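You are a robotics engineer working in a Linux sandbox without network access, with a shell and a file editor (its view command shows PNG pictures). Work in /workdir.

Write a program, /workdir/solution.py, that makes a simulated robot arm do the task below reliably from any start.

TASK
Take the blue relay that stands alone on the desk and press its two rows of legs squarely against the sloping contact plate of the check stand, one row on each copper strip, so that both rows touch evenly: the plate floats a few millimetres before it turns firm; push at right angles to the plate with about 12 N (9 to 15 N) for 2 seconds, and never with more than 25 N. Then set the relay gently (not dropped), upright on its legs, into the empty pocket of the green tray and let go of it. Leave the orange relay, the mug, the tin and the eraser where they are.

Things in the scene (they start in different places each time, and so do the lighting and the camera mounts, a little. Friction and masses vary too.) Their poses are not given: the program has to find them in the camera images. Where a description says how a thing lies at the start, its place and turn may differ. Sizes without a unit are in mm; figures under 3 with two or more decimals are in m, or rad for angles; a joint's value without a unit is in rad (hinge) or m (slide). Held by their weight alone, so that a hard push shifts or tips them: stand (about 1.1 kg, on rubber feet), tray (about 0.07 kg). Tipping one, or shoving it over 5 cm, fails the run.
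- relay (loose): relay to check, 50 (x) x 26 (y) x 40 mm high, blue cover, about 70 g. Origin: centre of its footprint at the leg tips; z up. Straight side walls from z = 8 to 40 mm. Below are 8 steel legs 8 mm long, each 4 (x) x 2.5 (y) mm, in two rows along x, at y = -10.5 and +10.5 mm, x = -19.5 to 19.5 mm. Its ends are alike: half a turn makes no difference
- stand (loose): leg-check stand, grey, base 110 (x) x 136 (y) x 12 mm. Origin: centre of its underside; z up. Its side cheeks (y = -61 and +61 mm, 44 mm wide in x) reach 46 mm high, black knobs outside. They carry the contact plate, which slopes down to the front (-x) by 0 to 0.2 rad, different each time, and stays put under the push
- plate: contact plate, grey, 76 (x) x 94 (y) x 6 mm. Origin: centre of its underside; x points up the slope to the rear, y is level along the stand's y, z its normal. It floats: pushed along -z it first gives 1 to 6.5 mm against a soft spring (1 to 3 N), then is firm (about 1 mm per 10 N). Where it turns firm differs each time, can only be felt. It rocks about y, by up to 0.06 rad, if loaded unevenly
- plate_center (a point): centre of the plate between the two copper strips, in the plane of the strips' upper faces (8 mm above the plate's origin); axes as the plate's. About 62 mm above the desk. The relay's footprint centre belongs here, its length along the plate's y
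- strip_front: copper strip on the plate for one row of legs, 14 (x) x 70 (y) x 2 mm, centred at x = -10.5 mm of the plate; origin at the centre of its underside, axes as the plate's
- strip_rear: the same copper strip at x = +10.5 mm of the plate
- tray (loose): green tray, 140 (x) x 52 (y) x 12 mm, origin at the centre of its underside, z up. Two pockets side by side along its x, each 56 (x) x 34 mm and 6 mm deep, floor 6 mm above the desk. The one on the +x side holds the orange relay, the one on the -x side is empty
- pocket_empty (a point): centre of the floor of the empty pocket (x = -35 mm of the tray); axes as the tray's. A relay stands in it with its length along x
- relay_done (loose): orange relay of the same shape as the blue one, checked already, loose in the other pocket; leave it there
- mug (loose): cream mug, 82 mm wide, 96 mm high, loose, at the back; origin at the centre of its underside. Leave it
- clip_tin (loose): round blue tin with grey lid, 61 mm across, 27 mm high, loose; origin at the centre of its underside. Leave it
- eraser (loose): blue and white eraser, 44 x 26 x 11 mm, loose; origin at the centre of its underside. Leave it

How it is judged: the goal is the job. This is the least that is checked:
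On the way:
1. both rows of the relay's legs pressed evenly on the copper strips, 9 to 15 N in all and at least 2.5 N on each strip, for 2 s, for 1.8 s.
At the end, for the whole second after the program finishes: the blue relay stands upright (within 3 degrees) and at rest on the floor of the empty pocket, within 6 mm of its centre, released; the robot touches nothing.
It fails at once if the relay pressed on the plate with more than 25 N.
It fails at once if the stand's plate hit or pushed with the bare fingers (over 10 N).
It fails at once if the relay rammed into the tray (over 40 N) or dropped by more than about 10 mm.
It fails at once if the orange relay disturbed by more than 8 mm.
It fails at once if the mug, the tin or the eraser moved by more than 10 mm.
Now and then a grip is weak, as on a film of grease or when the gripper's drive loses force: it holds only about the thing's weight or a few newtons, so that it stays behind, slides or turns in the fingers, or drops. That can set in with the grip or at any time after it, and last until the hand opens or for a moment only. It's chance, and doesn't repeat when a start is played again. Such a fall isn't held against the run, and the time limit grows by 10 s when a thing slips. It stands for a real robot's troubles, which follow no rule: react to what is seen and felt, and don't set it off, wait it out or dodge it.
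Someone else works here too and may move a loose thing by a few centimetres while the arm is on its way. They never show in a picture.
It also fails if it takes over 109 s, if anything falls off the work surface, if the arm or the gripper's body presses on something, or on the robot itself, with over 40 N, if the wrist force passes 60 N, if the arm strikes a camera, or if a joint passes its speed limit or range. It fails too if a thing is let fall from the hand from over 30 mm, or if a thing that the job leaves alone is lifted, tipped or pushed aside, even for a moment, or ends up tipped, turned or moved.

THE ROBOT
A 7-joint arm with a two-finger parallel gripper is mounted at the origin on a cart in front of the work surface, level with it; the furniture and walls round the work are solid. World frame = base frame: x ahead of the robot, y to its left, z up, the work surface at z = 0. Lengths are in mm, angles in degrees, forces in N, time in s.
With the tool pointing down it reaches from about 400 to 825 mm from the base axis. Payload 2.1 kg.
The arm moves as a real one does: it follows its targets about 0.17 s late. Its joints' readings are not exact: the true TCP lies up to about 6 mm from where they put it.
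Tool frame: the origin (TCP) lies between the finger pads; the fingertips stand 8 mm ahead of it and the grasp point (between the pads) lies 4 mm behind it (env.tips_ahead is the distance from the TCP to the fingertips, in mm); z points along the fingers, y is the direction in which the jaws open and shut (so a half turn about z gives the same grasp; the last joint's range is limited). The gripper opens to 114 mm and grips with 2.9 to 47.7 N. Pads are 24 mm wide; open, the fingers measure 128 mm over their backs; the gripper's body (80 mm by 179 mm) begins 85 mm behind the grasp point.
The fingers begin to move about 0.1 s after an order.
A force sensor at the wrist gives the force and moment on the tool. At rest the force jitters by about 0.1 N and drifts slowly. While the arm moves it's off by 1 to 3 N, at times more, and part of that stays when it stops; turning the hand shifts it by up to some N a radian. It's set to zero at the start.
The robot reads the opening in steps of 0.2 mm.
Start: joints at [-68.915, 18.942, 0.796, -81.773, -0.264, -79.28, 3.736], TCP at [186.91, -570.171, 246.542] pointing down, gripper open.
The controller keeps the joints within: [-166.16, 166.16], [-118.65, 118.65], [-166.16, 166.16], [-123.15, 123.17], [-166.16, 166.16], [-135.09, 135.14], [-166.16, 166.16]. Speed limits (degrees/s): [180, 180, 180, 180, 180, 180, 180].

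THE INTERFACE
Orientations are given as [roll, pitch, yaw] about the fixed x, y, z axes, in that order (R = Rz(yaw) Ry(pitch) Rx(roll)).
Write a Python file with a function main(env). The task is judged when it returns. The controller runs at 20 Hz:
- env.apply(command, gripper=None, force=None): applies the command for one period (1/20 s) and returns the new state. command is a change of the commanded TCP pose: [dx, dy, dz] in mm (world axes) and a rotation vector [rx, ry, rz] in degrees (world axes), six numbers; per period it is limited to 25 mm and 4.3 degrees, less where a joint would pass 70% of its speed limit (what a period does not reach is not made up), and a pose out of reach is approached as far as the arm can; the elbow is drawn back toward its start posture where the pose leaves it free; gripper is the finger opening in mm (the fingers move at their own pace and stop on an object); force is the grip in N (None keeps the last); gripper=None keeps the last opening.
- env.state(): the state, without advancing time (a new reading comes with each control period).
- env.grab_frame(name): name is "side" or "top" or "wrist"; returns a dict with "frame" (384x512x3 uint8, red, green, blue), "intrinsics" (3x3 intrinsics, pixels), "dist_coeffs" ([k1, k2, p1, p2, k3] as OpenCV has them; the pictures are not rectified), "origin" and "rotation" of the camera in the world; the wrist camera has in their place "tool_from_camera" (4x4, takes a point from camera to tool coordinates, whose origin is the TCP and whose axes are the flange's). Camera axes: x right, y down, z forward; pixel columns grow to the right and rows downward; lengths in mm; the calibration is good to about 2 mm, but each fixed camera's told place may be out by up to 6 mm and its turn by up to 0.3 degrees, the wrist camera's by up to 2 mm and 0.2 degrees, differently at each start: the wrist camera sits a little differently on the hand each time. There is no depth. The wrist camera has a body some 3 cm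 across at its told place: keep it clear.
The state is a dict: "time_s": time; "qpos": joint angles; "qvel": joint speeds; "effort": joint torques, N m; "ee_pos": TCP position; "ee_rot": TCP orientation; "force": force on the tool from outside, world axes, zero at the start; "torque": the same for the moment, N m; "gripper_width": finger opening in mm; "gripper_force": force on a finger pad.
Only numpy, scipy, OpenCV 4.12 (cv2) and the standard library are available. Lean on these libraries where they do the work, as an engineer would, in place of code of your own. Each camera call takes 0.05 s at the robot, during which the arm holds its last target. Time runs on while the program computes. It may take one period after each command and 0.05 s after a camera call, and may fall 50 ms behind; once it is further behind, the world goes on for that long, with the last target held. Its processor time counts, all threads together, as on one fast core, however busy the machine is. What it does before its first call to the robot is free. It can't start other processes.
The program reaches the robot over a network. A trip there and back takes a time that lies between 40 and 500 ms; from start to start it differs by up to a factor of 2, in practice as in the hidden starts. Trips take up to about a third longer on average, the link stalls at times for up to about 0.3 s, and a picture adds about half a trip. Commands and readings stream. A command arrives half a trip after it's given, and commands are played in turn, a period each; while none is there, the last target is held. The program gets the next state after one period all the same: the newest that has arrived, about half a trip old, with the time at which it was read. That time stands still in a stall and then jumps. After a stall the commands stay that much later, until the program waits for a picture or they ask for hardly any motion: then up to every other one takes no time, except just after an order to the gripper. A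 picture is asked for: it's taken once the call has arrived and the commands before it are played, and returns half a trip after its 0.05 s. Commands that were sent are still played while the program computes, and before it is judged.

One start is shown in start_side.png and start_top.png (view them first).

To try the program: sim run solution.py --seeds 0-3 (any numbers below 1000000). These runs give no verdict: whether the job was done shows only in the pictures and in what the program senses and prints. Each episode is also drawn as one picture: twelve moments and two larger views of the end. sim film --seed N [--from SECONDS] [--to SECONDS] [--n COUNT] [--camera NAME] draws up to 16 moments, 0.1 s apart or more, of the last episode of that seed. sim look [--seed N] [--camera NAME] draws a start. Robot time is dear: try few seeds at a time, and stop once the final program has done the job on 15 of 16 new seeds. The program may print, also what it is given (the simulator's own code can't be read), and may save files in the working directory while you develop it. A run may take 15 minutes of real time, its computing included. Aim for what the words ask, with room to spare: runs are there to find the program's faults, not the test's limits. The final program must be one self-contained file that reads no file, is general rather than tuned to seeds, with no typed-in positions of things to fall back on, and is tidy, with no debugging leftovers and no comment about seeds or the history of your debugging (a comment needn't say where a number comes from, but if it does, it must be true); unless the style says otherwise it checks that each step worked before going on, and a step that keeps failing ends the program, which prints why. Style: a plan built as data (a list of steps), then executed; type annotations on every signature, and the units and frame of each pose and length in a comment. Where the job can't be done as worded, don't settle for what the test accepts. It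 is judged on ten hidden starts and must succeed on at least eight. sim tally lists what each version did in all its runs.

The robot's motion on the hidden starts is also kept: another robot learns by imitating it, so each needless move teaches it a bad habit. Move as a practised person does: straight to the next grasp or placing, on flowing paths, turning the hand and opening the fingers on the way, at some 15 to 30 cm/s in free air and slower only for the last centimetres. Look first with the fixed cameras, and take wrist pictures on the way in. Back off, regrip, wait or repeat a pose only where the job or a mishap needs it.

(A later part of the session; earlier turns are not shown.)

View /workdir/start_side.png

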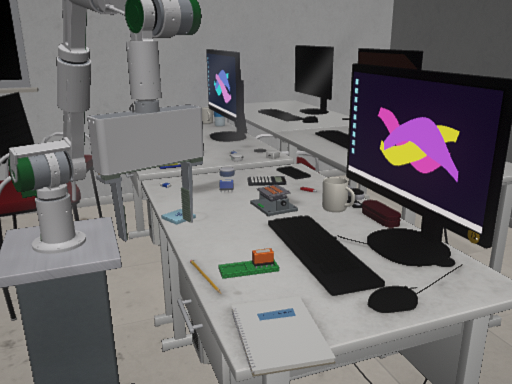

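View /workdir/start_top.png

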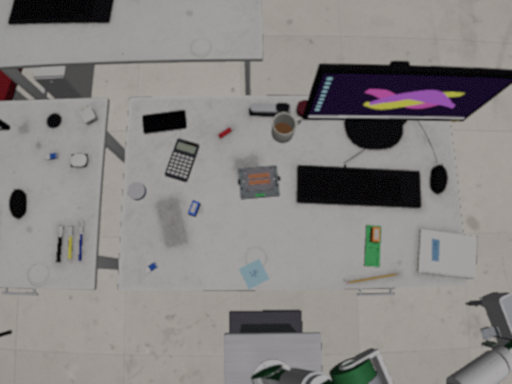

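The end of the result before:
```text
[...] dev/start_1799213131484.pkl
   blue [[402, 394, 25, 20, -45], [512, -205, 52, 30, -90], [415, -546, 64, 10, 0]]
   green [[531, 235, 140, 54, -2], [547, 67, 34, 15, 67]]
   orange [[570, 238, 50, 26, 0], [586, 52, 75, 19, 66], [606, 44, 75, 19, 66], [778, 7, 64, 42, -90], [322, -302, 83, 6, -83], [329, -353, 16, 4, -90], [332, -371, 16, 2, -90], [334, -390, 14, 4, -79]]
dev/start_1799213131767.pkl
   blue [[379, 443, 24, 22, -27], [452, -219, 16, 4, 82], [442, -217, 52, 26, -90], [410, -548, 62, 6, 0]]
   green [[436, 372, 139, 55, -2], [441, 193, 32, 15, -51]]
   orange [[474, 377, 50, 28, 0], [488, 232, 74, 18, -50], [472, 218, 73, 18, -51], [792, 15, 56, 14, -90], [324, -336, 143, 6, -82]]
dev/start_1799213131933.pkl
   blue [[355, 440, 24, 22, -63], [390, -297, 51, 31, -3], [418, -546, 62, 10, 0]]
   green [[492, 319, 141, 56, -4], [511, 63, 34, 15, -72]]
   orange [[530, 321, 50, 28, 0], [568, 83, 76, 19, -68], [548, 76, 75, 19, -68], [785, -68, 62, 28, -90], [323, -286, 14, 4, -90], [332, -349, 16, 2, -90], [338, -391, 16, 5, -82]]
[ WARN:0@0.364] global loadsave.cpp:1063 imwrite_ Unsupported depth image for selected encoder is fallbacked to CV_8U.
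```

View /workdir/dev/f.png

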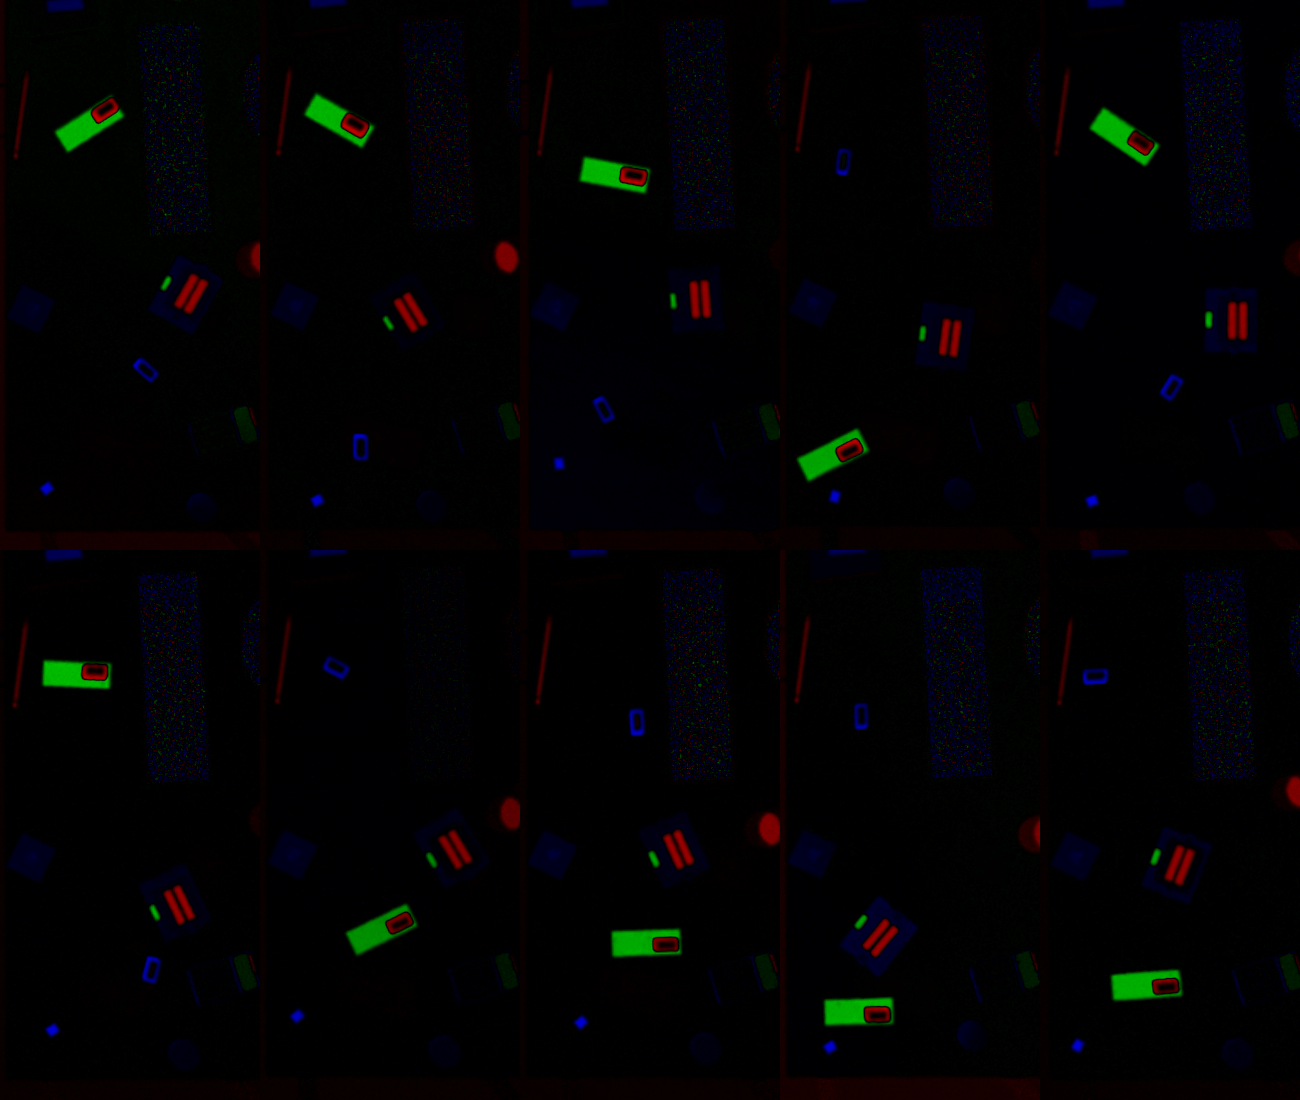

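```bash
cd /workdir; cat > dev/rec.py <<'E'
import pickle,time,numpy as np
class Rec:
    def __init__(s,env): s.e=env; s.log=[]; s.pics=[]; s.tips_ahead=env.tips_ahead
    def apply(s,c,gripper=None,force=None):
        r=s.e.apply(c,gripper=gripper,force=force); s.log.append((np.array(c),gripper,force,r)); return r
    def state(s): return s.e.state()
    def grab_frame(s,n):
        a=s.e.state(); d=s.e.grab_frame(n); s.pics.append((n,d,a,s.e.state(),len(s.log))); return d
    def save(s,tag='r'):
        o=s.pics[0][1]['origin']
        fn='/workdir/dev/%s_%d_%d.pkl'%(tag,int(o[0]*10),int(o[1]*10)); pickle.dump((s.log,s.pics),open(fn,'wb')); print(fn)
E
cat dev/rec.py > dev/ex.py; sed '/^if __name__/,$d' dev/c.py >> dev/ex.py; cat >> dev/ex.py <<'E'
def main(env):
    env=Rec(env)
    try: run(env)
    finally: env.save('ex')
def run(env):
    d=env.grab_frame('top')
    rel=[b for b in blobs(feats(ortho(d,38))['blue']>.15) if 44<b[2]<58 and 22<b[3]<36][0]
    tray=[b for b in blobs(feats(ortho(d,12))['green']>.12) if b[2]>120][0]
    st=np.mean([b for b in blobs(feats(ortho(d,62))['orange']>.12) if 68<b[2]<80 and 14<b[3]<22],0)
    print(rel,tray,st)
    s=env.state(); P=[s['ee_pos'].copy(),R.from_euler('xyz',s['ee_rot'],degrees=True)]
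    def go(p,yaw,v=250,g=None):
        p=np.array(p,float);Rt=R.from_euler('xyz',[180,0,yaw],degrees=True)
        rv=(Rt*P[1].inv()).as_rotvec(degrees=True); dp=p-P[0]
        n=int(max(np.linalg.norm(dp)/v,np.linalg.norm(rv)/50,.4)*20*1.5)
        u=np.linspace(0,1,n+1);u=np.diff(3*u*u-2*u**3)
        for k in u: env.apply(np.r_[dp*k,rv*k],gripper=g)
        P[:]=p,Rt
    def wait(n,**k):
        for _ in range(n): s=env.apply(np.zeros(6),**k)
        return s
    def look():
        env.grab_frame('wrist'); s=wait(8); env.grab_frame('wrist')
        print(s['time_s'],(s['ee_pos']-P[0]).round(2),(R.from_euler('xyz',s['ee_rot'],degrees=True)*P[1].inv()).as_rotvec(degrees=True).round(2),s['force'].round(2),s['torque'].round(3),s['gripper_width'],s['gripper_force'],s['qpos'].round())
    ax=lambda y:np.array([np.cos(np.radians(y)),np.sin(np.radians(y)),0])
    yaw=(rel[4]+110)%180-110
    go([450,-250,200],-60)
    go([rel[0],rel[1],100],yaw,g=70);look()
    go([rel[0],rel[1],28],yaw,100);look()
    wait(20,gripper=10,force=30);look()
    go([rel[0],rel[1],130],yaw,100);look()
    y=st[4]%180-180
    for back,z in((120,130),(70,130),(40,120),(0,110)):
        go(np.r_[st[:2],z]-back*ax(y),y);look()
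    y=tray[4]; pk=np.r_[tray[:2],0]-35*ax(y)
    go(pk+[0,0,130],y);look()
    go(pk+[0,0,80]-40*ax(y),y);look()
    go(pk+[0,0,60],y);look()
E
sim run dev/ex.py --seeds 0-1
```

```text
seed 0: ran (32.8 s, 0.05 s of it while the program computed)
  peaks (forces smoothed over 0.04 s; joint_speed as a share of its limit): {'wrist_N': 1.32, 'joint_speed': 0.38}
  printed:
    (480.0, 343.0, 52.0, 30.0, -90.0) (439.015380859375, -317.27691650390625, 140.9188995361328, 54.3426513671875, 29.74488067626953) [575.89900208  73.75448608  73.50954056  18.48032475  58.803339  ]
    7.0917 [-1.19 -1.02  4.49] [-0.3   0.05 -0.13] [ 2.27 -0.71 -0.22] [-0.024 -0.085  0.003] 69.972 0.0 [ 29.  22.  13. -97.  -6. -62. 134.]
    9.225 [-1.48 -0.91  4.4 ] [-0.3   0.06 -0.08] [ 2.41 -1.12 -0.33] [-0.026 -0.079 -0.006] 69.972 0.0 [ 34.  27.   7. -99.  -4. -54. 133.]
    11.325 [-1.32 -0.77  4.46] [-0.29  0.05 -0.08] [ 2.34 -0.88 -0.05] [-0.06  -0.052 -0.008] 25.5 29.988922476768494 [ 36.  28.   4. -99.  -2. -54. 131.]
    13.9417 [-1.36 -0.8   4.38] [-0.29  0.06 -0.08] [ 2.39 -0.86 -0.85] [-0.027 -0.083 -0.001] 25.5 29.98834580183029 [ 38.  22.   2. -93.  -1. -66. 130.]
    16.3833 [-1.31 -0.08  4.44] [-0.19  0.18 -0.06] [ 5.54 -4.2  -0.59] [-0.128 -0.192  0.012] 25.5 29.988286793231964 [ 22.  31.  -5. -80.   2. -70. 138.]
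    18.1083 [-1.38 -1.6   4.47] [-0.26  0.22 -0.12] [ 5.79 -3.92 -0.83] [-0.136 -0.199  0.016] 25.5 29.988379776477814 [ 19.  27.  -4. -86.   2. -68. 136.]
    19.8917 [-1.33 -1.92  4.56] [-0.26  0.21 -0.16] [ 5.81 -4.01 -0.57] [-0.129 -0.196  0.012] 25.5 29.987814724445343 [ 16.  25.  -3. -90.   1. -65. 134.]
    21.575 [-1.44 -1.58  4.52] [-0.23  0.22 -0.16] [ 5.99 -3.77 -0.68] [-0.127 -0.198  0.022] 25.5 29.987909495830536 [ 14.  23.  -4. -95.   1. -63. 131.]
    27.3667 [-1.35 -0.72  4.39] [ 0.11 -0.27 -0.05] [-10.05  -8.34  -1.12] [-0.268  0.342  0.118] 25.5 29.98801678419113 [ -35.   15.   -1. -102.    0.  -63.  -66.]
    29.2917 [-1.71 -1.18  4.52] [ 0.1  -0.28 -0.15] [-10.09  -8.7   -0.77] [-0.264  0.346  0.109] 25.5 29.988094568252563 [ -38.   17.   -3. -107.    1.  -56.  -70.]
    31.0667 [-1.09 -0.98  4.48] [ 0.06 -0.31 -0.07] [-10.15  -8.5   -0.52] [-0.268  0.347  0.109] 25.5 29.988083839416504 [ -34.   20.   -2. -106.    1.  -54.  -66.]
    /workdir/dev/ex_3419_743.pkl
seed 1: ran (29.28 s, 0.05 s of it while the program computed)
  peaks (forces smoothed over 0.04 s; joint_speed as a share of its limit): {'wrist_N': 1.26, 'joint_speed': 0.26}
  printed:
    (570.0000305175781, 189.00006103515625, 51.497474670410156, 26.041629791259766, 45.0) (460.0920104980469, -310.12255859375, 140.9566192626953, 53.185096740722656, -32.550010681152344) [655.49110413  37.22268677  73.78447723  19.75751019 -60.97018909]
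    6.4917 [-1.28 -1.17  4.56] [ 0.16 -0.24 -0.09] [-1.17  9.68 -0.28] [0.074 0.002 0.15 ] 69.972 0.0 [  8.  22.  18. -96.  -7. -62. -17.]
    8.4083 [-1.97 -0.9   4.19] [ 0.15 -0.2  -0.07] [-0.71  9.82  0.26] [ 0.07 -0.    0.15] 69.972 0.0 [ 14.  28.  10. -99.  -5. -54. -19.]
    10.3083 [-1.24 -0.88  4.56] [ 0.17 -0.25 -0.09] [-1.02  9.79  0.17] [ 0.065 -0.036  0.15 ] 25.5 29.999433159828186 [ 18.  28.   6. -98.  -3. -54. -21.]
    12.7333 [-1.38 -0.81  4.51] [ 0.17 -0.24 -0.08] [-1.06  9.66 -0.27] [0.069 0.001 0.15 ] 25.5 29.99933212995529 [ 20.  22.   3. -92.  -1. -66. -22.]
    16.8167 [-0.44 -0.79  3.95] [-0.31 -0.07 -0.12] [ 0.49  0.98 -0.46] [ 0.01  -0.01   0.014] 25.5 29.999525249004364 [ 25.  27. -11. -87.   5. -67.  74.]
    18.3667 [-1.01 -0.27  4.14] [-0.28 -0.09 -0.01] [ 1.06  0.67 -0.34] [ 0.006 -0.01   0.016] 25.5 29.999601244926453 [ 18.  28.  -7. -85.   3. -68.  71.]
    19.8583 [-1.   -0.49  4.36] [-0.28 -0.12 -0.02] [ 0.84  0.72 -0.54] [ 0.011 -0.009  0.018] 25.5 29.999055862426758 [ 13.  29.  -5. -84.   2. -67.  69.]
    21.3667 [-1.04 -0.42  4.44] [-0.27 -0.12 -0.02] [ 1.11  0.83 -0.55] [ 0.006 -0.006  0.015] 25.5 29.999498426914215 [  9.  31.  -3. -82.   1. -67.  67.]
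    24.6417 [-1.69 -1.12  4.55] [-0.19 -0.23 -0.08] [ 2.23  3.39 -0.91] [ 0.019 -0.013  0.069] 25.5 29.999000430107117 [ -24.   15.   -7. -102.    2.  -62.    1.]
    26.1583 [-1.36 -0.74  4.65] [-0.2  -0.2  -0.08] [ 2.36  3.06 -0.59] [ 0.023 -0.021  0.062] 25.5 29.99925345182419 [ -24.   14.   -7. -111.    2.  -55.    1.]
    27.7 [-1.   -0.91  4.55] [-0.21 -0.3  -0.08] [ 2.19  3.21 -0.49] [ 0.023 -0.021  0.066] 25.5 29.99919354915619 [ -26.   20.   -5. -107.    2.  -53.    1.]
    /workdir/dev/ex_3416_636.pkl
seed 0 drawn, picture: /workdir/pics/film_12_0.png
seed 1 drawn, picture: /workdir/pics/film_12_1.png
2 run
```

```bash
cd /workdir; cat > dev/v2.py <<'E'
import pickle,sys,cv2,numpy as np
np.set_printoptions(precision=2,suppress=True,linewidth=200)
log,pics=pickle.load(open(sys.argv[1],'rb'))
ims=[p[1]['frame'] for p in pics[2::2]]
while len(ims)%4: ims.append(ims[0]*0)
cv2.imwrite(sys.argv[2],np.vstack([np.hstack(ims[i:i+4]) for i in range(0,len(ims),4)])[...,::-1])
c=pics[0][3]['ee_pos']+np.cumsum([l[0][:3] for l in log],0)
if len(sys.argv)>3:
  print(pics[0][2]['ee_pos'],pics[0][3]['ee_pos'])
  for i in list(range(0,14))+list(range(pics[1][4]-8,pics[5][4]+8)):
    s=log[i][3]; print(i,round(s['time_s'],3),c[i],s['ee_pos']-c[i],s['force'],s['gripper_width'],round(s['gripper_force'],1))
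  for p in pics: print(p[4],p[2]['time_s'],p[3]['time_s'],p[2]['ee_pos'],p[3]['ee_pos'],list(p[1]) if p[4]==0 else '')
E
python dev/v2.py dev/ex_3419_743.pkl dev/a.png 1;python dev/v2.py dev/ex_3416_636.pkl dev/b.png; python -c "import matplotlib"
```

View /workdir/dev/a.png

View /workdir/dev/b.png

```text
[ 188.25 -569.39  242.06] [ 188.21 -569.4   242.02]
0 0.317 [ 188.54 -569.    241.97] [-0.32 -0.4   0.05] [-0.07 -0.14 -0.1 ] 113.62799999999999 0.0
1 0.367 [ 189.49 -567.84  241.81] [-1.29 -1.58  0.23] [-0.13 -0.18 -0.13] 113.62799999999999 0.0
2 0.425 [ 191.04 -565.95  241.56] [-2.81 -3.45  0.46] [-0.18 -0.07  0.  ] 113.62799999999999 0.0
3 0.492 [ 193.16 -563.36  241.22] [-4.96 -6.04  0.82] [-0.06  0.1  -0.2 ] 113.62799999999999 0.0
4 0.525 [ 195.84 -560.1   240.79] [-7.61 -9.3   1.25] [-0.07 -0.08 -0.41] 113.62799999999999 0.0
5 0.575 [ 199.03 -556.2   240.28] [-10.8  -13.21   1.77] [-0.07  0.06 -0.38] 113.62799999999999 0.0
6 0.642 [ 202.72 -551.7   239.69] [-14.54 -17.73   2.37] [-0.23  0.09  0.06] 113.62799999999999 0.0
7 0.692 [ 206.87 -546.63  239.02] [-18.72 -22.54   3.33] [-0.95 -0.34 -0.16] 113.62799999999999 0.0
8 0.717 [ 211.46 -541.03  238.28] [-23.02 -27.54   4.31] [-0.99 -0.62 -0.08] 113.62799999999999 0.0
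9 0.767 [ 216.47 -534.91  237.48] [-26.58 -32.02   5.55] [-1.26 -0.57  0.72] 113.62799999999999 0.0
10 0.808 [ 221.87 -528.33  236.61] [-30.6  -36.82   6.71] [-1.05 -0.49 -0.25] 113.62799999999999 0.0
11 0.858 [ 227.63 -521.31  235.68] [-34.32 -41.05   7.84] [ 0.21 -1.42 -0.06] 113.62799999999999 0.0
12 0.942 [ 233.72 -513.88  234.7 ] [-36.23 -43.09   8.98] [-0.65 -1.18 -0.77] 113.62799999999999 0.0
13 0.992 [ 240.11 -506.07  233.68] [-40.09 -47.3    9.89] [-0.65  0.12 -0.46] 113.62799999999999 0.0
113 5.983 [479.2 327.3 102.6] [ -6.47 -48.62  12.99] [ 3.16 -0.26  0.87] 69.972 0.0
114 6.042 [479.4  331.36 101.91] [ -6.26 -43.24  12.16] [ 3.32 -0.87  0.53] 69.972 0.0
115 6.092 [479.58 334.84 101.32] [ -6.18 -39.32  11.53] [ 2.8   0.01 -0.02] 69.972 0.0
116 6.133 [479.73 337.74 100.84] [ -6.13 -36.43  11.04] [ 1.36 -0.85  0.03] 69.972 0.0
117 6.183 [479.84 340.02 100.45] [ -5.97 -32.27  10.36] [ 1.73 -0.9   1.1 ] 69.972 0.0
118 6.217 [479.93 341.68 100.17] [ -5.82 -29.87   9.95] [ 1.77 -2.61  0.57] 69.972 0.0
119 6.292 [479.98 342.68 100.  ] [ -5.08 -22.34   8.79] [ 1.12 -2.07  0.58] 69.972 0.0
120 6.325 [479.99 343.02  99.94] [ -4.79 -19.22   8.29] [ 1.39 -1.63  1.28] 69.972 0.0
121 6.725 [479.99 343.02  99.94] [-1.49 -1.53  4.63] [ 2.9  -0.95  0.13] 69.972 0.0
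122 6.775 [479.99 343.02  99.94] [-1.35 -1.35  4.58] [ 2.49 -1.09 -0.16] 69.972 0.0
123 6.833 [479.99 343.02  99.94] [-1.23 -1.25  4.56] [ 2.29 -0.81  0.05] 69.972 0.0
124 6.883 [479.99 343.02  99.94] [-1.19 -1.19  4.57] [ 2.44 -0.84 -0.07] 69.972 0.0
125 6.942 [479.99 343.02  99.94] [-1.16 -1.13  4.56] [ 2.47 -0.78 -0.17] 69.972 0.0
126 6.992 [479.99 343.02  99.94] [-1.15 -1.1   4.56] [ 2.77 -0.8   0.  ] 69.972 0.0
127 7.042 [479.99 343.02  99.94] [-1.17 -1.08  4.56] [ 2.51 -0.74 -0.03] 69.972 0.0
128 7.092 [479.99 343.02  99.94] [-1.19 -1.05  4.55] [ 2.27 -0.71 -0.22] 69.972 0.0
129 7.458 [479.99 343.02  99.47] [-1.43 -0.86  5.  ] [ 2.36 -0.79 -0.01] 69.972 0.0
130 7.483 [479.99 343.02  98.11] [-1.44 -0.85  6.36] [ 2.66 -0.74 -0.23] 69.972 0.0
131 7.542 [479.99 343.02  95.96] [-1.44 -0.85  8.51] [ 2.66 -0.42 -0.05] 69.972 0.0
132 7.633 [479.99 343.02  93.1 ] [-1.44 -0.86 11.36] [ 2.58 -0.97 -0.03] 69.972 0.0
133 7.667 [479.99 343.02  89.64] [-1.42 -0.86 14.84] [ 2.58 -0.83 -0.49] 69.972 0.0
134 7.717 [479.99 343.02  85.67] [-1.4  -0.86 18.78] [ 2.75 -0.73 -0.14] 69.972 0.0
135 7.775 [479.99 343.02  81.28] [-1.3  -0.81 22.96] [ 2.53 -0.76 -0.06] 69.972 0.0
136 7.825 [479.99 343.02  76.56] [-1.2  -0.76 27.13] [ 2.68 -0.64 -0.25] 69.972 0.0
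137 7.875 [479.99 343.02  71.61] [-1.05 -0.67 31.15] [ 2.73 -0.33  0.17] 69.972 0.0
138 7.925 [479.99 343.02  66.51] [-0.85 -0.54 34.92] [ 2.39 -0.    0.83] 69.972 0.0
139 7.983 [479.99 343.02  61.37] [-0.46 -0.32 37.75] [ 1.75 -1.29  0.2 ] 69.972 0.0
140 8.033 [479.99 343.02  56.28] [-0.11  0.02 39.65] [ 2.43 -1.39 -0.26] 69.972 0.0
141 8.083 [479.99 343.02  51.33] [-0.11  0.14 40.62] [ 2.78 -0.25  0.39] 69.972 0.0
142 8.125 [479.99 343.02  46.61] [-0.32  0.02 41.65] [ 1.8  -0.78  0.57] 69.972 0.0
143 8.167 [479.99 343.02  42.22] [-0.53 -0.18 42.12] [ 1.49 -0.92  0.4 ] 69.972 0.0
144 8.233 [479.99 343.02  38.24] [-0.81 -0.38 39.49] [ 2.47 -0.61  0.84] 69.972 0.0
145 8.283 [479.99 343.02  34.78] [-0.98 -0.49 37.88] [ 3.17 -0.8  -0.51] 69.972 0.0
146 8.333 [479.99 343.02  31.93] [-1.08 -0.58 35.63] [ 2.81 -2.55  0.56] 69.972 0.0
147 8.383 [479.99 343.02  29.78] [-1.18 -0.63 32.73] [ 2.04 -1.33  0.73] 69.972 0.0
148 8.408 [479.99 343.02  28.42] [-1.21 -0.66 31.62] [ 2.46 -1.25  0.35] 69.972 0.0
149 8.483 [479.99 343.02  27.94] [-1.28 -0.71 24.98] [ 2.16 -1.21  0.67] 69.972 0.0
150 8.85 [479.99 343.02  27.94] [-1.37 -0.75  5.56] [ 2.33 -0.67 -0.52] 69.972 0.0
151 8.917 [479.99 343.02  27.94] [-1.29 -0.71  5.09] [ 2.38 -0.88  0.06] 69.972 0.0
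152 8.967 [479.99 343.02  27.94] [-1.24 -0.69  4.93] [ 2.33 -1.12  0.2 ] 69.972 0.0
153 9.025 [479.99 343.02  27.94] [-1.22 -0.71  4.8 ] [ 2.57 -0.95  0.15] 69.972 0.0
154 9.075 [479.99 343.02  27.94] [-1.2  -0.7   4.76] [ 2.54 -0.96  0.09] 69.972 0.0
155 9.125 [479.99 343.02  27.94] [-1.22 -0.74  4.71] [ 2.57 -0.78  0.31] 69.972 0.0
156 9.15 [479.99 343.02  27.94] [-1.24 -0.77  4.67] [ 2.65 -0.99  0.05] 69.972 0.0
157 9.225 [479.99 343.02  27.94] [-1.48 -0.93  4.46] [ 2.41 -1.12 -0.33] 69.972 0.0
158 9.65 [479.99 343.02  27.94] [-2.73 -1.85  3.57] [ 2.71 -1.28  0.07] 69.972 0.0
159 9.683 [479.99 343.02  27.94] [-2.58 -1.77  3.71] [ 2.8  -1.07  0.  ] 69.972 0.0
160 9.75 [479.99 343.02  27.94] [-2.22 -1.47  3.95] [ 2.45 -1.22 -0.1 ] 69.972 0.0
161 9.792 [479.99 343.02  27.94] [-2.02 -1.34  4.08] [ 2.4  -0.72 -0.12] 69.972 0.0
162 9.842 [479.99 343.02  27.94] [-1.84 -1.21  4.19] [ 2.63 -1.02  0.16] 69.972 0.0
163 9.9 [479.99 343.02  27.94] [-1.69 -1.1   4.29] [ 2.35 -0.7  -0.24] 68.952 0.0
164 9.95 [479.99 343.02  27.94] [-1.59 -1.02  4.37] [ 2.56 -0.83  0.04] 64.464 0.0
165 9.992 [479.99 343.02  27.94] [-1.53 -1.    4.38] [ 2.44 -0.73 -0.09] 59.568000000000005 0.0
166 10.042 [479.99 343.02  27.94] [-1.48 -0.94  4.43] [ 2.37 -0.89  0.01] 53.244 0.0
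167 10.075 [479.99 343.02  27.94] [-1.45 -0.92  4.43] [ 2.32 -0.93  0.15] 48.756 0.0
168 10.15 [479.99 343.02  27.94] [-1.4  -0.86  4.47] [ 2.59 -0.87 -0.19] 38.760000000000005 0.0
169 10.2 [479.99 343.02  27.94] [-1.39 -0.84  4.48] [ 2.52 -1.   -0.02] 32.028 0.0
170 10.25 [479.99 343.02  27.94] [-1.64 -1.    4.5 ] [ 1.55 -0.99  0.32] 25.5 17.0
171 10.283 [479.99 343.02  27.94] [-1.66 -1.03  4.49] [ 2.75 -0.74 -0.1 ] 25.5 30.0
172 10.35 [479.99 343.02  27.94] [-1.66 -1.04  4.5 ] [ 2.47 -1.1   0.07] 25.5 30.0
173 10.4 [479.99 343.02  27.94] [-1.61 -1.01  4.5 ] [ 2.3  -0.91  0.11] 25.5 30.0
174 10.45 [479.99 343.02  27.94] [-1.54 -0.97  4.51] [ 2.41 -0.86 -0.07] 25.5 30.0
175 10.458 [479.99 343.02  27.94] [-1.55 -0.96  4.5 ] [ 2.45 -1.06  0.19] 25.5 30.0
176 10.508 [479.99 343.02  27.94] [-1.52 -0.93  4.49] [ 2.51 -0.97  0.16] 25.5 30.0
177 10.592 [479.99 343.02  27.94] [-1.45 -0.91  4.49] [ 2.64 -0.89  0.21] 25.5 30.0
178 10.958 [479.99 343.02  27.94] [-1.35 -0.79  4.51] [ 2.52 -1.02 -0.11] 25.5 30.0
179 10.992 [479.99 343.02  27.94] [-1.34 -0.81  4.5 ] [ 2.3  -0.79 -0.1 ] 25.5 30.0
180 11.042 [479.99 343.02  27.94] [-1.33 -0.8   4.51] [ 2.39 -0.94  0.04] 25.5 30.0
181 11.125 [479.99 343.02  27.94] [-1.32 -0.8   4.51] [ 2.55 -1.06 -0.06] 25.5 30.0
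182 11.175 [479.99 343.02  27.94] [-1.32 -0.8   4.51] [ 2.28 -1.09 -0.17] 25.5 30.0
183 11.208 [479.99 343.02  27.94] [-1.31 -0.78  4.51] [ 2.47 -0.88 -0.13] 25.5 30.0
184 11.275 [479.99 343.02  27.94] [-1.31 -0.79  4.51] [ 2.24 -0.94 -0.12] 25.5 30.0
185 11.325 [479.99 343.02  27.94] [-1.31 -0.79  4.51] [ 2.34 -0.88 -0.05] 25.5 30.0
0 0.0 0.225 [ 188.25 -569.39  242.06] [ 188.21 -569.4   242.02] ['frame', 'intrinsics', 'dist_coeffs', 'origin', 'rotation']
121 6.325 6.6917 [475.21 323.8  108.23] [478.41 341.24 104.62] 
129 7.0917 7.425 [478.81 341.98 104.49] [478.57 342.17 104.46] 
150 8.4833 8.8 [478.71 342.31  52.92] [478.57 342.21  34.2 ] 
158 9.225 9.6 [478.52 342.09  32.4 ] [477.25 341.17  31.4 ] 
178 10.5917 10.925 [478.55 342.12  32.43] [478.66 342.21  32.45] 
186 11.325 11.7 [478.68 342.23  32.46] [478.69 342.26  32.46] 
216 13.2 13.5667 [478.78 342.31 118.15] [478.68 342.27 133.6 ] 
224 13.9417 14.2833 [478.64 342.2  134.38] [478.71 342.29 134.79] 
251 15.6167 15.9833 [605.39 207.7  134.43] [635.73 176.45 134.48] 
259 16.3833 16.7583 [636.75 176.32 134.44] [637.7  176.05 133.76] 
271 17.3667 17.7583 [625.41 160.09 134.39] [610.99 131.88 134.74] 
279 18.1083 18.55 [610.78 132.03 134.47] [610.78 133.01 134.47] 
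291 19.125 19.4917 [606.51 126.44 131.16] [595.6  106.17 124.98] 
299 19.8917 20.2333 [595.29 106.05 124.56] [595.26 107.21 124.5 ] 
311 20.8333 21.1833 [588.51  97.2  120.68] [574.72  72.33 115.03] 
319 21.575 21.925 [574.46  72.17 114.52] [574.5   73.07 114.47] 
409 26.4 26.9167 [ 412.63 -315.6   134.12] [ 406.86 -334.18  134.81] 
417 27.3667 27.75 [ 407.28 -335.36  134.39] [ 406.98 -335.78  134.45] 
429 28.3083 28.8917 [ 401.84 -340.63  121.78] [ 372.51 -355.39   84.86] 
437 29.2917 29.5833 [ 372.18 -355.67   84.52] [ 372.29 -355.44   84.43] 
449 30.15 30.6667 [ 380.26 -349.95   78.26] [ 407.27 -335.7    64.75] 
457 31.0667 31.4167 [ 407.54 -335.62   64.48] [ 407.96 -334.9    64.42] 
Traceback (most recent call last):
  File "<string>", line 1, in <module>
    import matplotlib
ModuleNotFoundError: No module named 'matplotlib'
```

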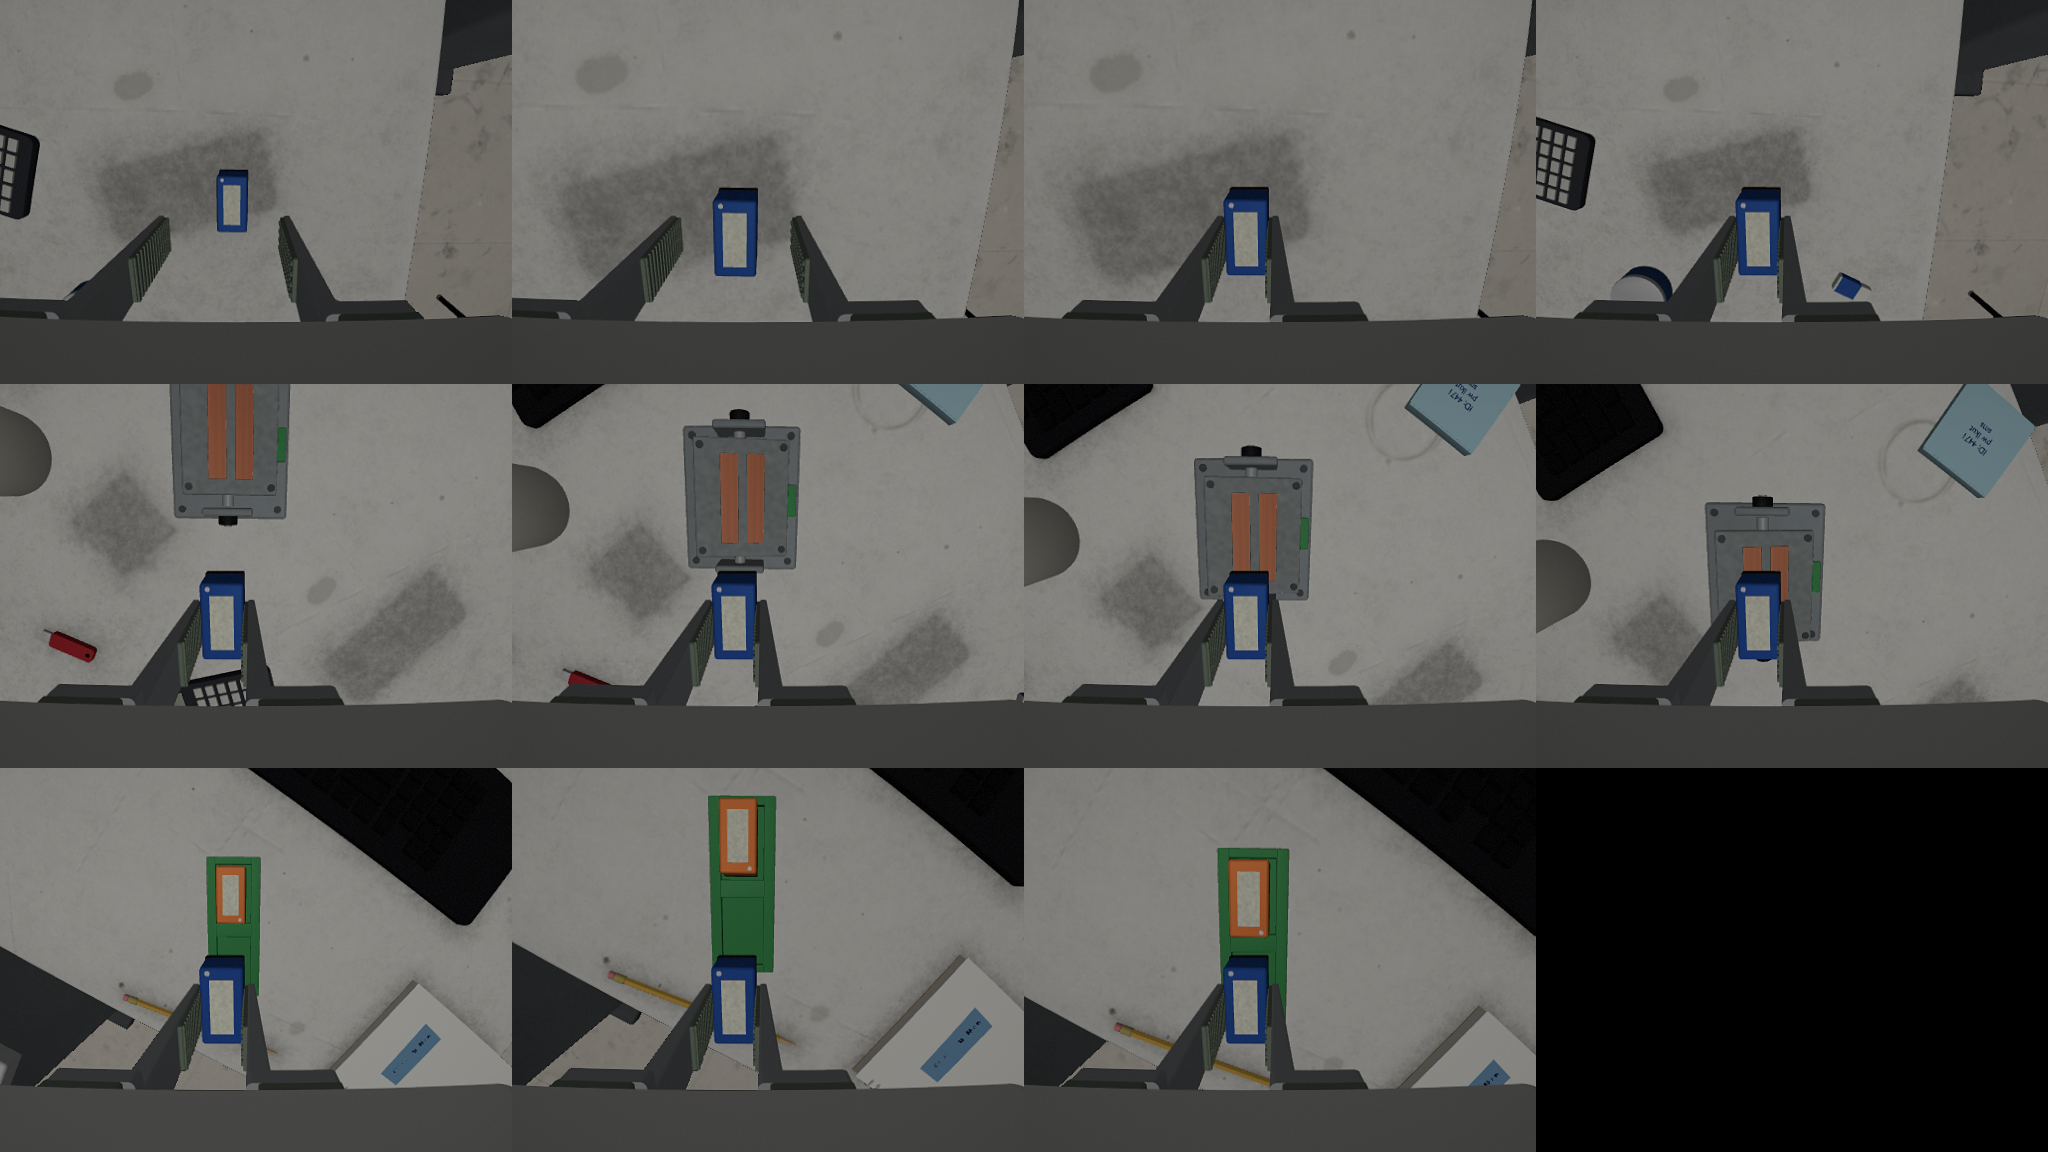

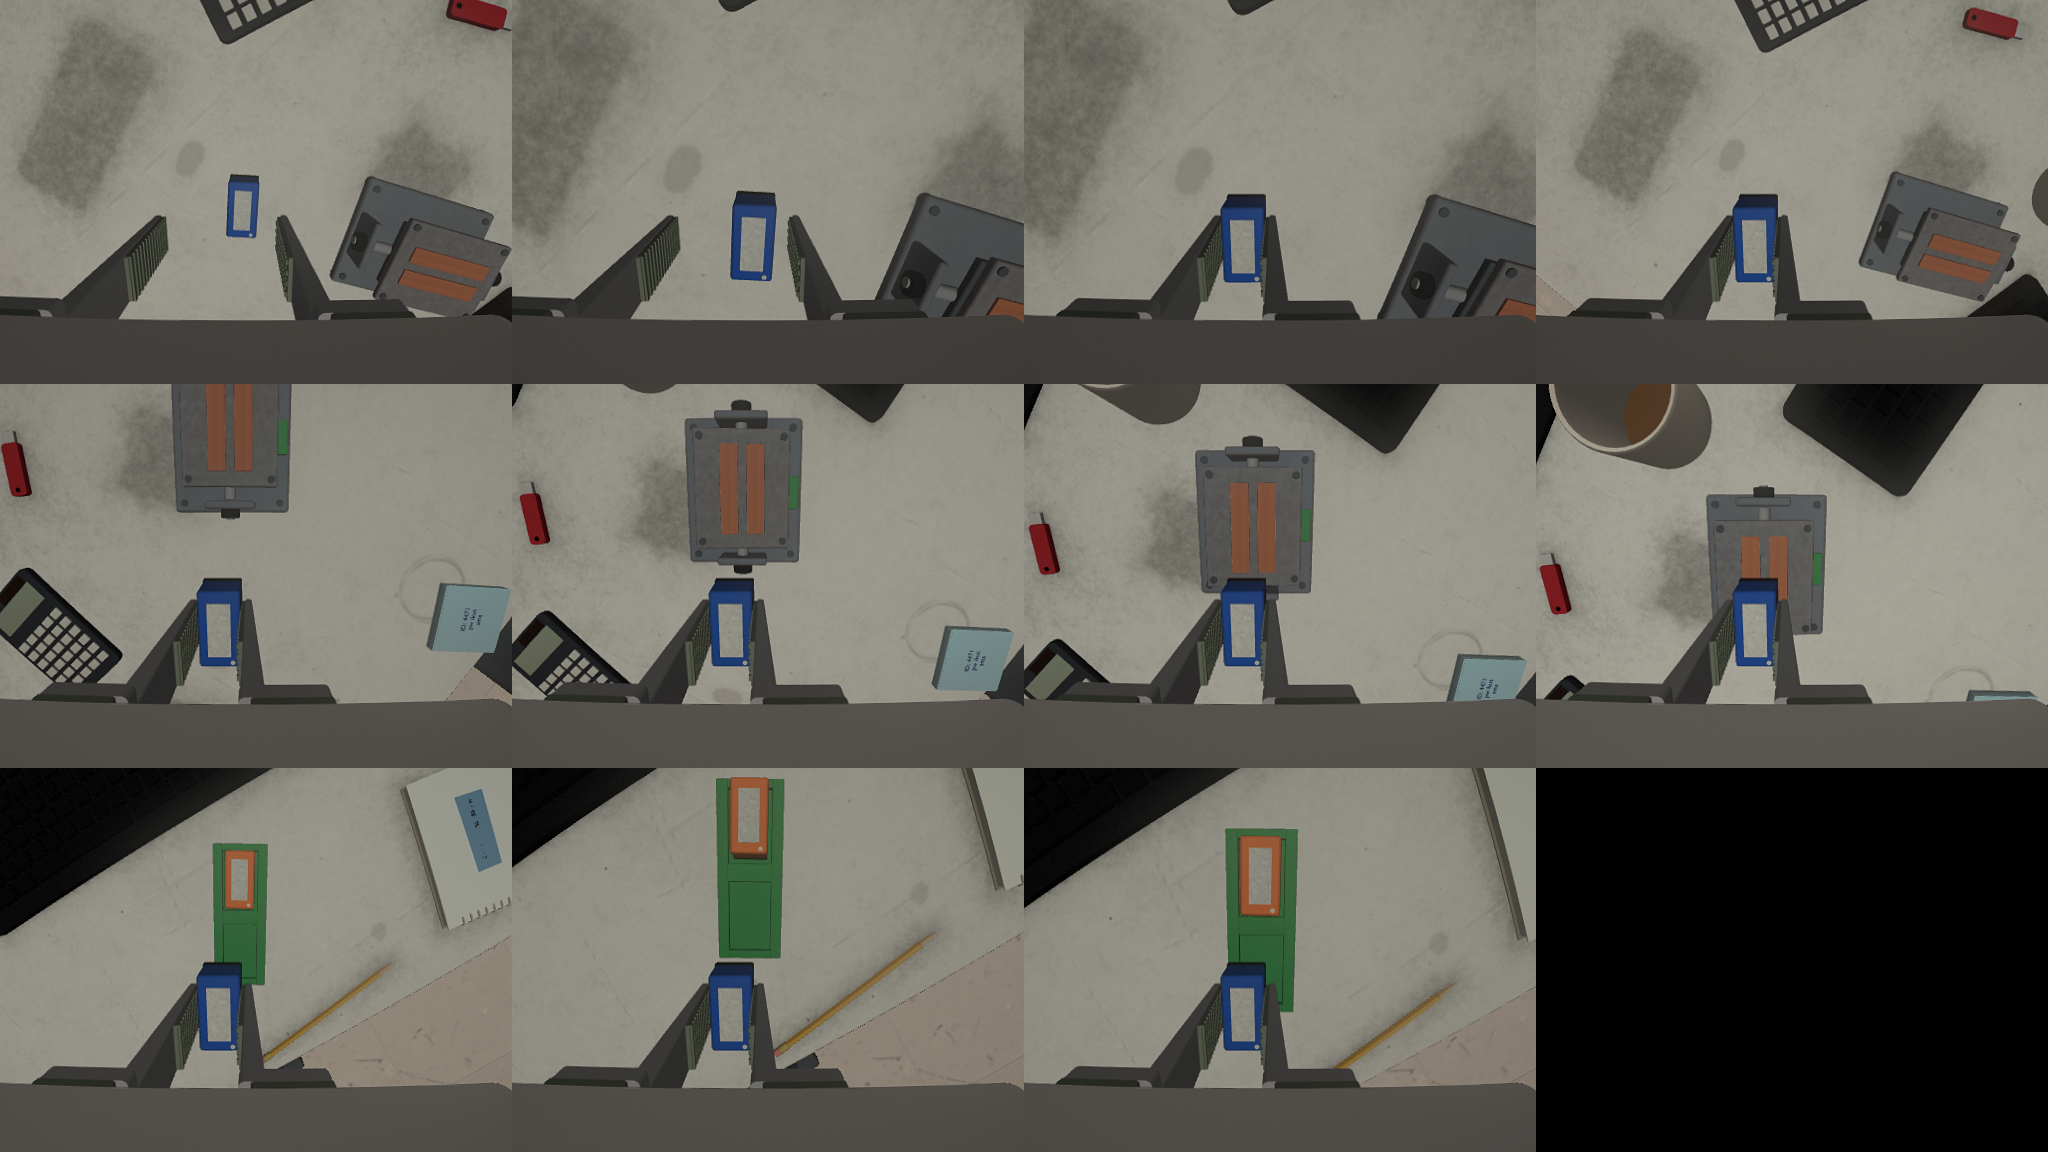

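```bash
cd /workdir; cat > dev/v3.py <<'E'
import pickle,sys,cv2,numpy as np
rows=[]
for f in ('dev/ex_3419_743.pkl','dev/ex_3416_636.pkl'):
    log,pics=pickle.load(open(f,'rb'))
    ims=[p[1]['frame'] for p in pics[2::2]]
    z=lambda im,x,y,w,h,k:cv2.resize(im[y:y+h,x:x+w],None,fx=k,fy=k,interpolation=cv2.INTER_NEAREST)
    rows.append(np.hstack([z(ims[5],160,20,140,180,4),z(ims[2],180,175,90,120,6),z(ims[9],180,20,100,180,4)]))
cv2.imwrite('dev/a.png',np.clip(np.vstack(rows)[...,::-1]*1.6,0,255).astype('u1'))
E
python dev/v3.py
```

View /workdir/dev/a.png

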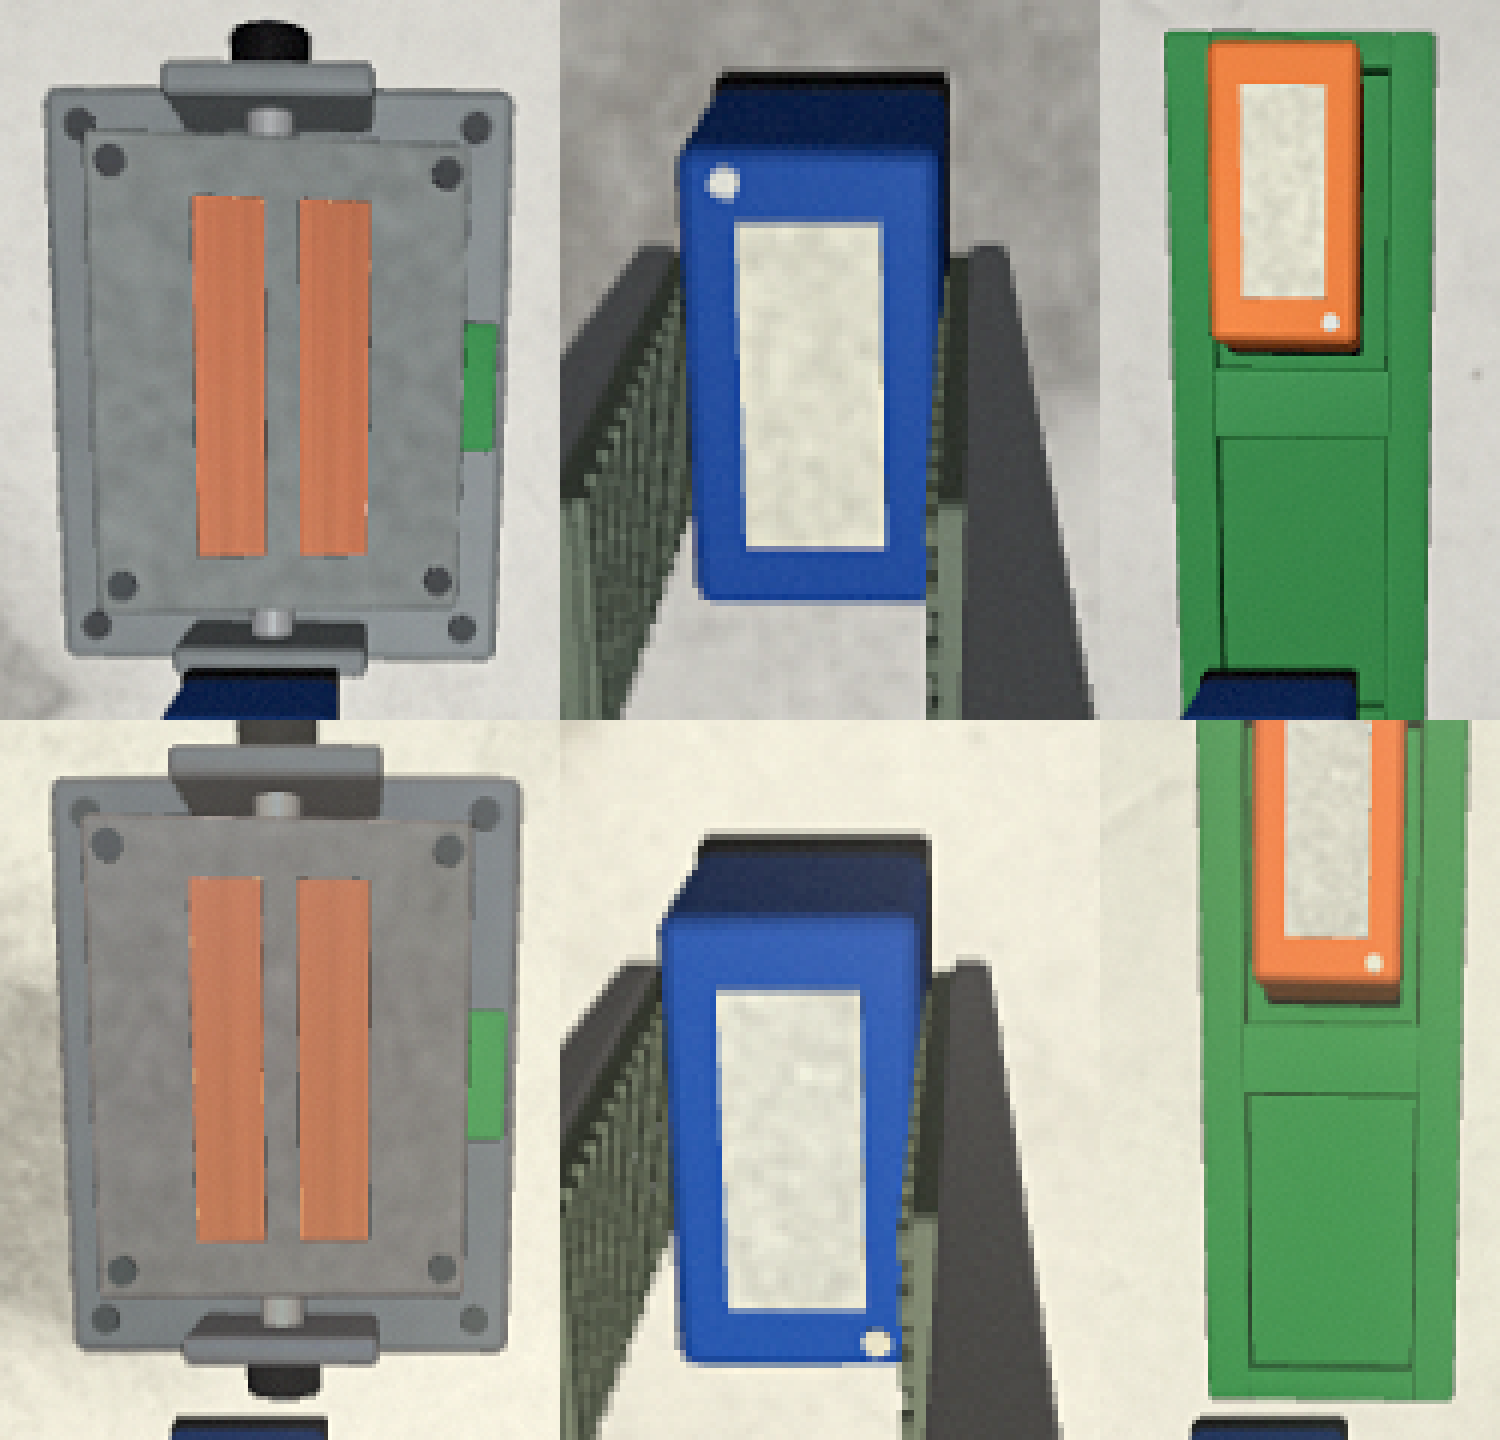

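```bash
cd /workdir; cat > dev/p.py <<'E'
import pickle,sys,cv2,numpy as np,time
from scipy.spatial.transform import Rotation as R
from scipy.optimize import least_squares
from scipy.ndimage import map_coordinates
np.set_printoptions(precision=2,suppress=True,linewidth=200)
def pose(p=(0,0,0),rpy=(0,0,0)):
    T=np.eye(4);T[:3,:3]=R.from_euler('xyz',rpy,degrees=True).as_matrix();T[:3,3]=p;return T
def tr(T,P): return P@T[:3,:3].T+T[:3,3]
class View:
    def __init__(s,d,st):
        s.im=d['frame'].astype('f4');s.K=np.array(d['intrinsics']);s.k=d['dist_coeffs'][0]
        s.tool=pose(st['ee_pos'],st['ee_rot']);s.T=s.tool@np.array(d['tool_from_camera']);s.Ti=np.linalg.inv(s.T)
        r,g,b=s.im.transpose(2,0,1)
        s.ch=dict(orange=r-(g+b)/2,light=(r+g)/2,dark=-(r+g+b)/3,green=g-(r+b)/2,blue=b-r)
    def proj(s,P):
        c=tr(s.Ti,P);xy=c[:,:2]/c[:,2:];return xy*(1+s.k*(xy**2).sum(1,keepdims=True))*s.K[0,0]+s.K[:2,2]
def rect(cx,cy,z,w,h,step=2.,m=1.5):
    P=[];N=[]
    for sg in(-1,1):
        for t in np.arange(-h/2+m,h/2-m+1e-6,(h-2*m)/round(h/step)):P.append((cx+sg*w/2,cy+t,z));N.append((sg,0,0))
        for t in np.arange(-w/2+m,w/2-m+1e-6,(w-2*m)/round(w/step)):P.append((cx+t,cy+sg*h/2,z));N.append((0,sg,0))
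    return np.array(P),np.array(N,float)
def circ(cx,cy,z,r,n=16):
    a=np.arange(n)*2*np.pi/n;N=np.c_[np.cos(a),np.sin(a),0*a];return N*r+(cx,cy,z),N
def meas(v,T,P,N,ch,reach):
    uv=v.proj(tr(T,P));t=v.proj(tr(T,P+np.cross(N,(0,0,1))*.5))-uv;n=np.c_[t[:,1],-t[:,0]];n/=np.linalg.norm(n,axis=1,keepdims=True)
    n*=np.sign(((v.proj(tr(T,P+N*.5))-uv)*n).sum(1))[:,None]
    o=np.arange(-reach-1,reach+1.01,.25);q=uv[:,None]+o[None,:,None]*n[:,None]
    pr=map_coordinates(v.ch[ch],[q[...,1],q[...,0]],order=1,mode='nearest')
    g=pr[:,:-8]-pr[:,8:];o=o[4:-4];k=g.argmax(1);pk=g.max(1)
    w=np.clip(g-.4*pk[:,None],0,None)*(abs(o[None]-o[k][:,None])<1.6);d=(w*o).sum(1)/(w.sum(1)+1e-9)
    ok=(pk>6)&(k>0)&(k<len(o)-1)&(uv[:,1]>3)
    return uv+d[:,None]*n,n,ok
def fit(v,model,x0,reaches=(7,3,2,2)):
    x=np.array(x0,float)
    for re in reaches:
        T,parts=model(x);M=[meas(v,T,P,N,ch,re) for P,N,ch in parts]
        def res(x):
            T,parts=model(x)
            return np.concatenate([((v.proj(tr(T,P))-q)*n).sum(1)[ok] for (P,_,_),(q,n,ok) in zip(parts,M)])
        r=least_squares(res,x,loss='cauchy',f_scale=.3 if re<4 else 2,max_nfev=15);x=r.x
    return x,np.median(abs(r.fun)),len(r.fun)
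if __name__=='__main__':
  for f,st,rel in (('dev/ex_3419_743.pkl',(575.9,73.7,-31.2),(480,343,-90)),('dev/ex_3416_636.pkl',(655.5,37.2,29),(570,189,45))):
    log,pics=pickle.load(open(f,'rb'));V=[View(p[1],p[3]) for p in pics[1:]]
    print(f)
    for i in range(8,16):
        m1=lambda x:(pose(x[:3],(0,-x[4],x[3])),[rect(s*10.5,0,0,14,70)+('orange',) for s in(-1,1)])
        x,e,n=fit(V[i],m1,[st[0],st[1],62,st[2],6],(9,5,3,2));print(i,'strips',x,round(e,2),n,end=' ')
        m2=lambda x:(m1(x)[0],m1(x)[1]+[circ(a*x[5],b*x[6],-1.7,x[7])+('dark',) for a in(-1,1) for b in(-1,1)])
        x,e,n=fit(V[i],m2,np.r_[x,32,41,3],(3,2,2));print('screws',x,round(e,2),n)
    for i in range(0,8):
        m=lambda x:(pose((x[0],x[1],0),(0,0,x[2])),[rect(0,0,40,x[3],x[4],1,1)+('light',)])
        x,e,n=fit(V[i],m,[*rel,34,15],(7,5,3,2));print(i,'label',x,round(e,2),n,V[i].tool[:3,3])
        if i==5: break
E
python dev/p.py
```

```text
dev/ex_3419_743.pkl
8 strips [653.61 190.58  65.41 -32.81  14.13] 0.06 24 screws [658.19 191.22  58.95 -30.43  -0.22  30.5   42.14   4.86] 0.05 25
9 strips [570.07  70.07  60.77 -31.99   7.05] 0.05 155 screws [570.06  70.09  60.92 -32.01   7.62  33.13  41.07   3.02] 0.05 187
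10 strips [585.09  91.47  59.69 -31.86   4.41] 0.07 93 screws [585.09  91.47  59.69 -31.86   4.41  32.    41.     3.  ] 0.07 93
11 strips [570.21  70.03  61.77 -31.96   8.89] 0.06 176 screws [570.19  70.03  61.77 -31.94   9.04  33.04  41.14   3.06] 0.07 240
12 strips [572.9   71.14  58.9  -32.27   4.2 ] 0.09 138 screws [572.92  71.15  58.97 -32.29   2.45  31.65  41.46   3.25] 0.1 151
13 strips [570.22  70.73  64.89 -31.92  14.85] 0.11 161 screws [570.39  70.45  61.39 -31.9    9.07  33.11  41.2    3.04] 0.09 223
14 strips [574.51  76.2   59.26 -31.23  11.68] 0.13 66 screws [571.52  71.19  58.75 -31.18  10.31  31.83  48.41   3.18] 0.13 81
15 strips [570.89  70.78  57.6  -31.01   5.37] 0.13 86 screws [570.74  70.43  60.79 -31.73   8.13  33.02  41.09   3.1 ] 0.13 139
Traceback (most recent call last):
  File "/workdir/dev/p.py", line 54, in <module>
    x,e,n=fit(V[i],m,[*rel,34,15],(7,5,3,2));print(i,'label',x,round(e,2),n,V[i].tool[:3,3])
          ~~~^^^^^^^^^^^^^^^^^^^^^^^^^^^^^^^
  File "/workdir/dev/p.py", line 41, in fit
    r=least_squares(res,x,loss='cauchy',f_scale=.3 if re<4 else 2,max_nfev=15);x=r.x
  File "/workdir/dev/p.py", line 40, in res
    return np.concatenate([((v.proj(tr(T,P))-q)*n).sum(1)[ok] for (P,_,_),(q,n,ok) in zip(parts,M)])
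                             ~~~~~~~~~~~~~~~^~
ValueError: operands could not be broadcast together with shapes (156,2) (102,2)
```

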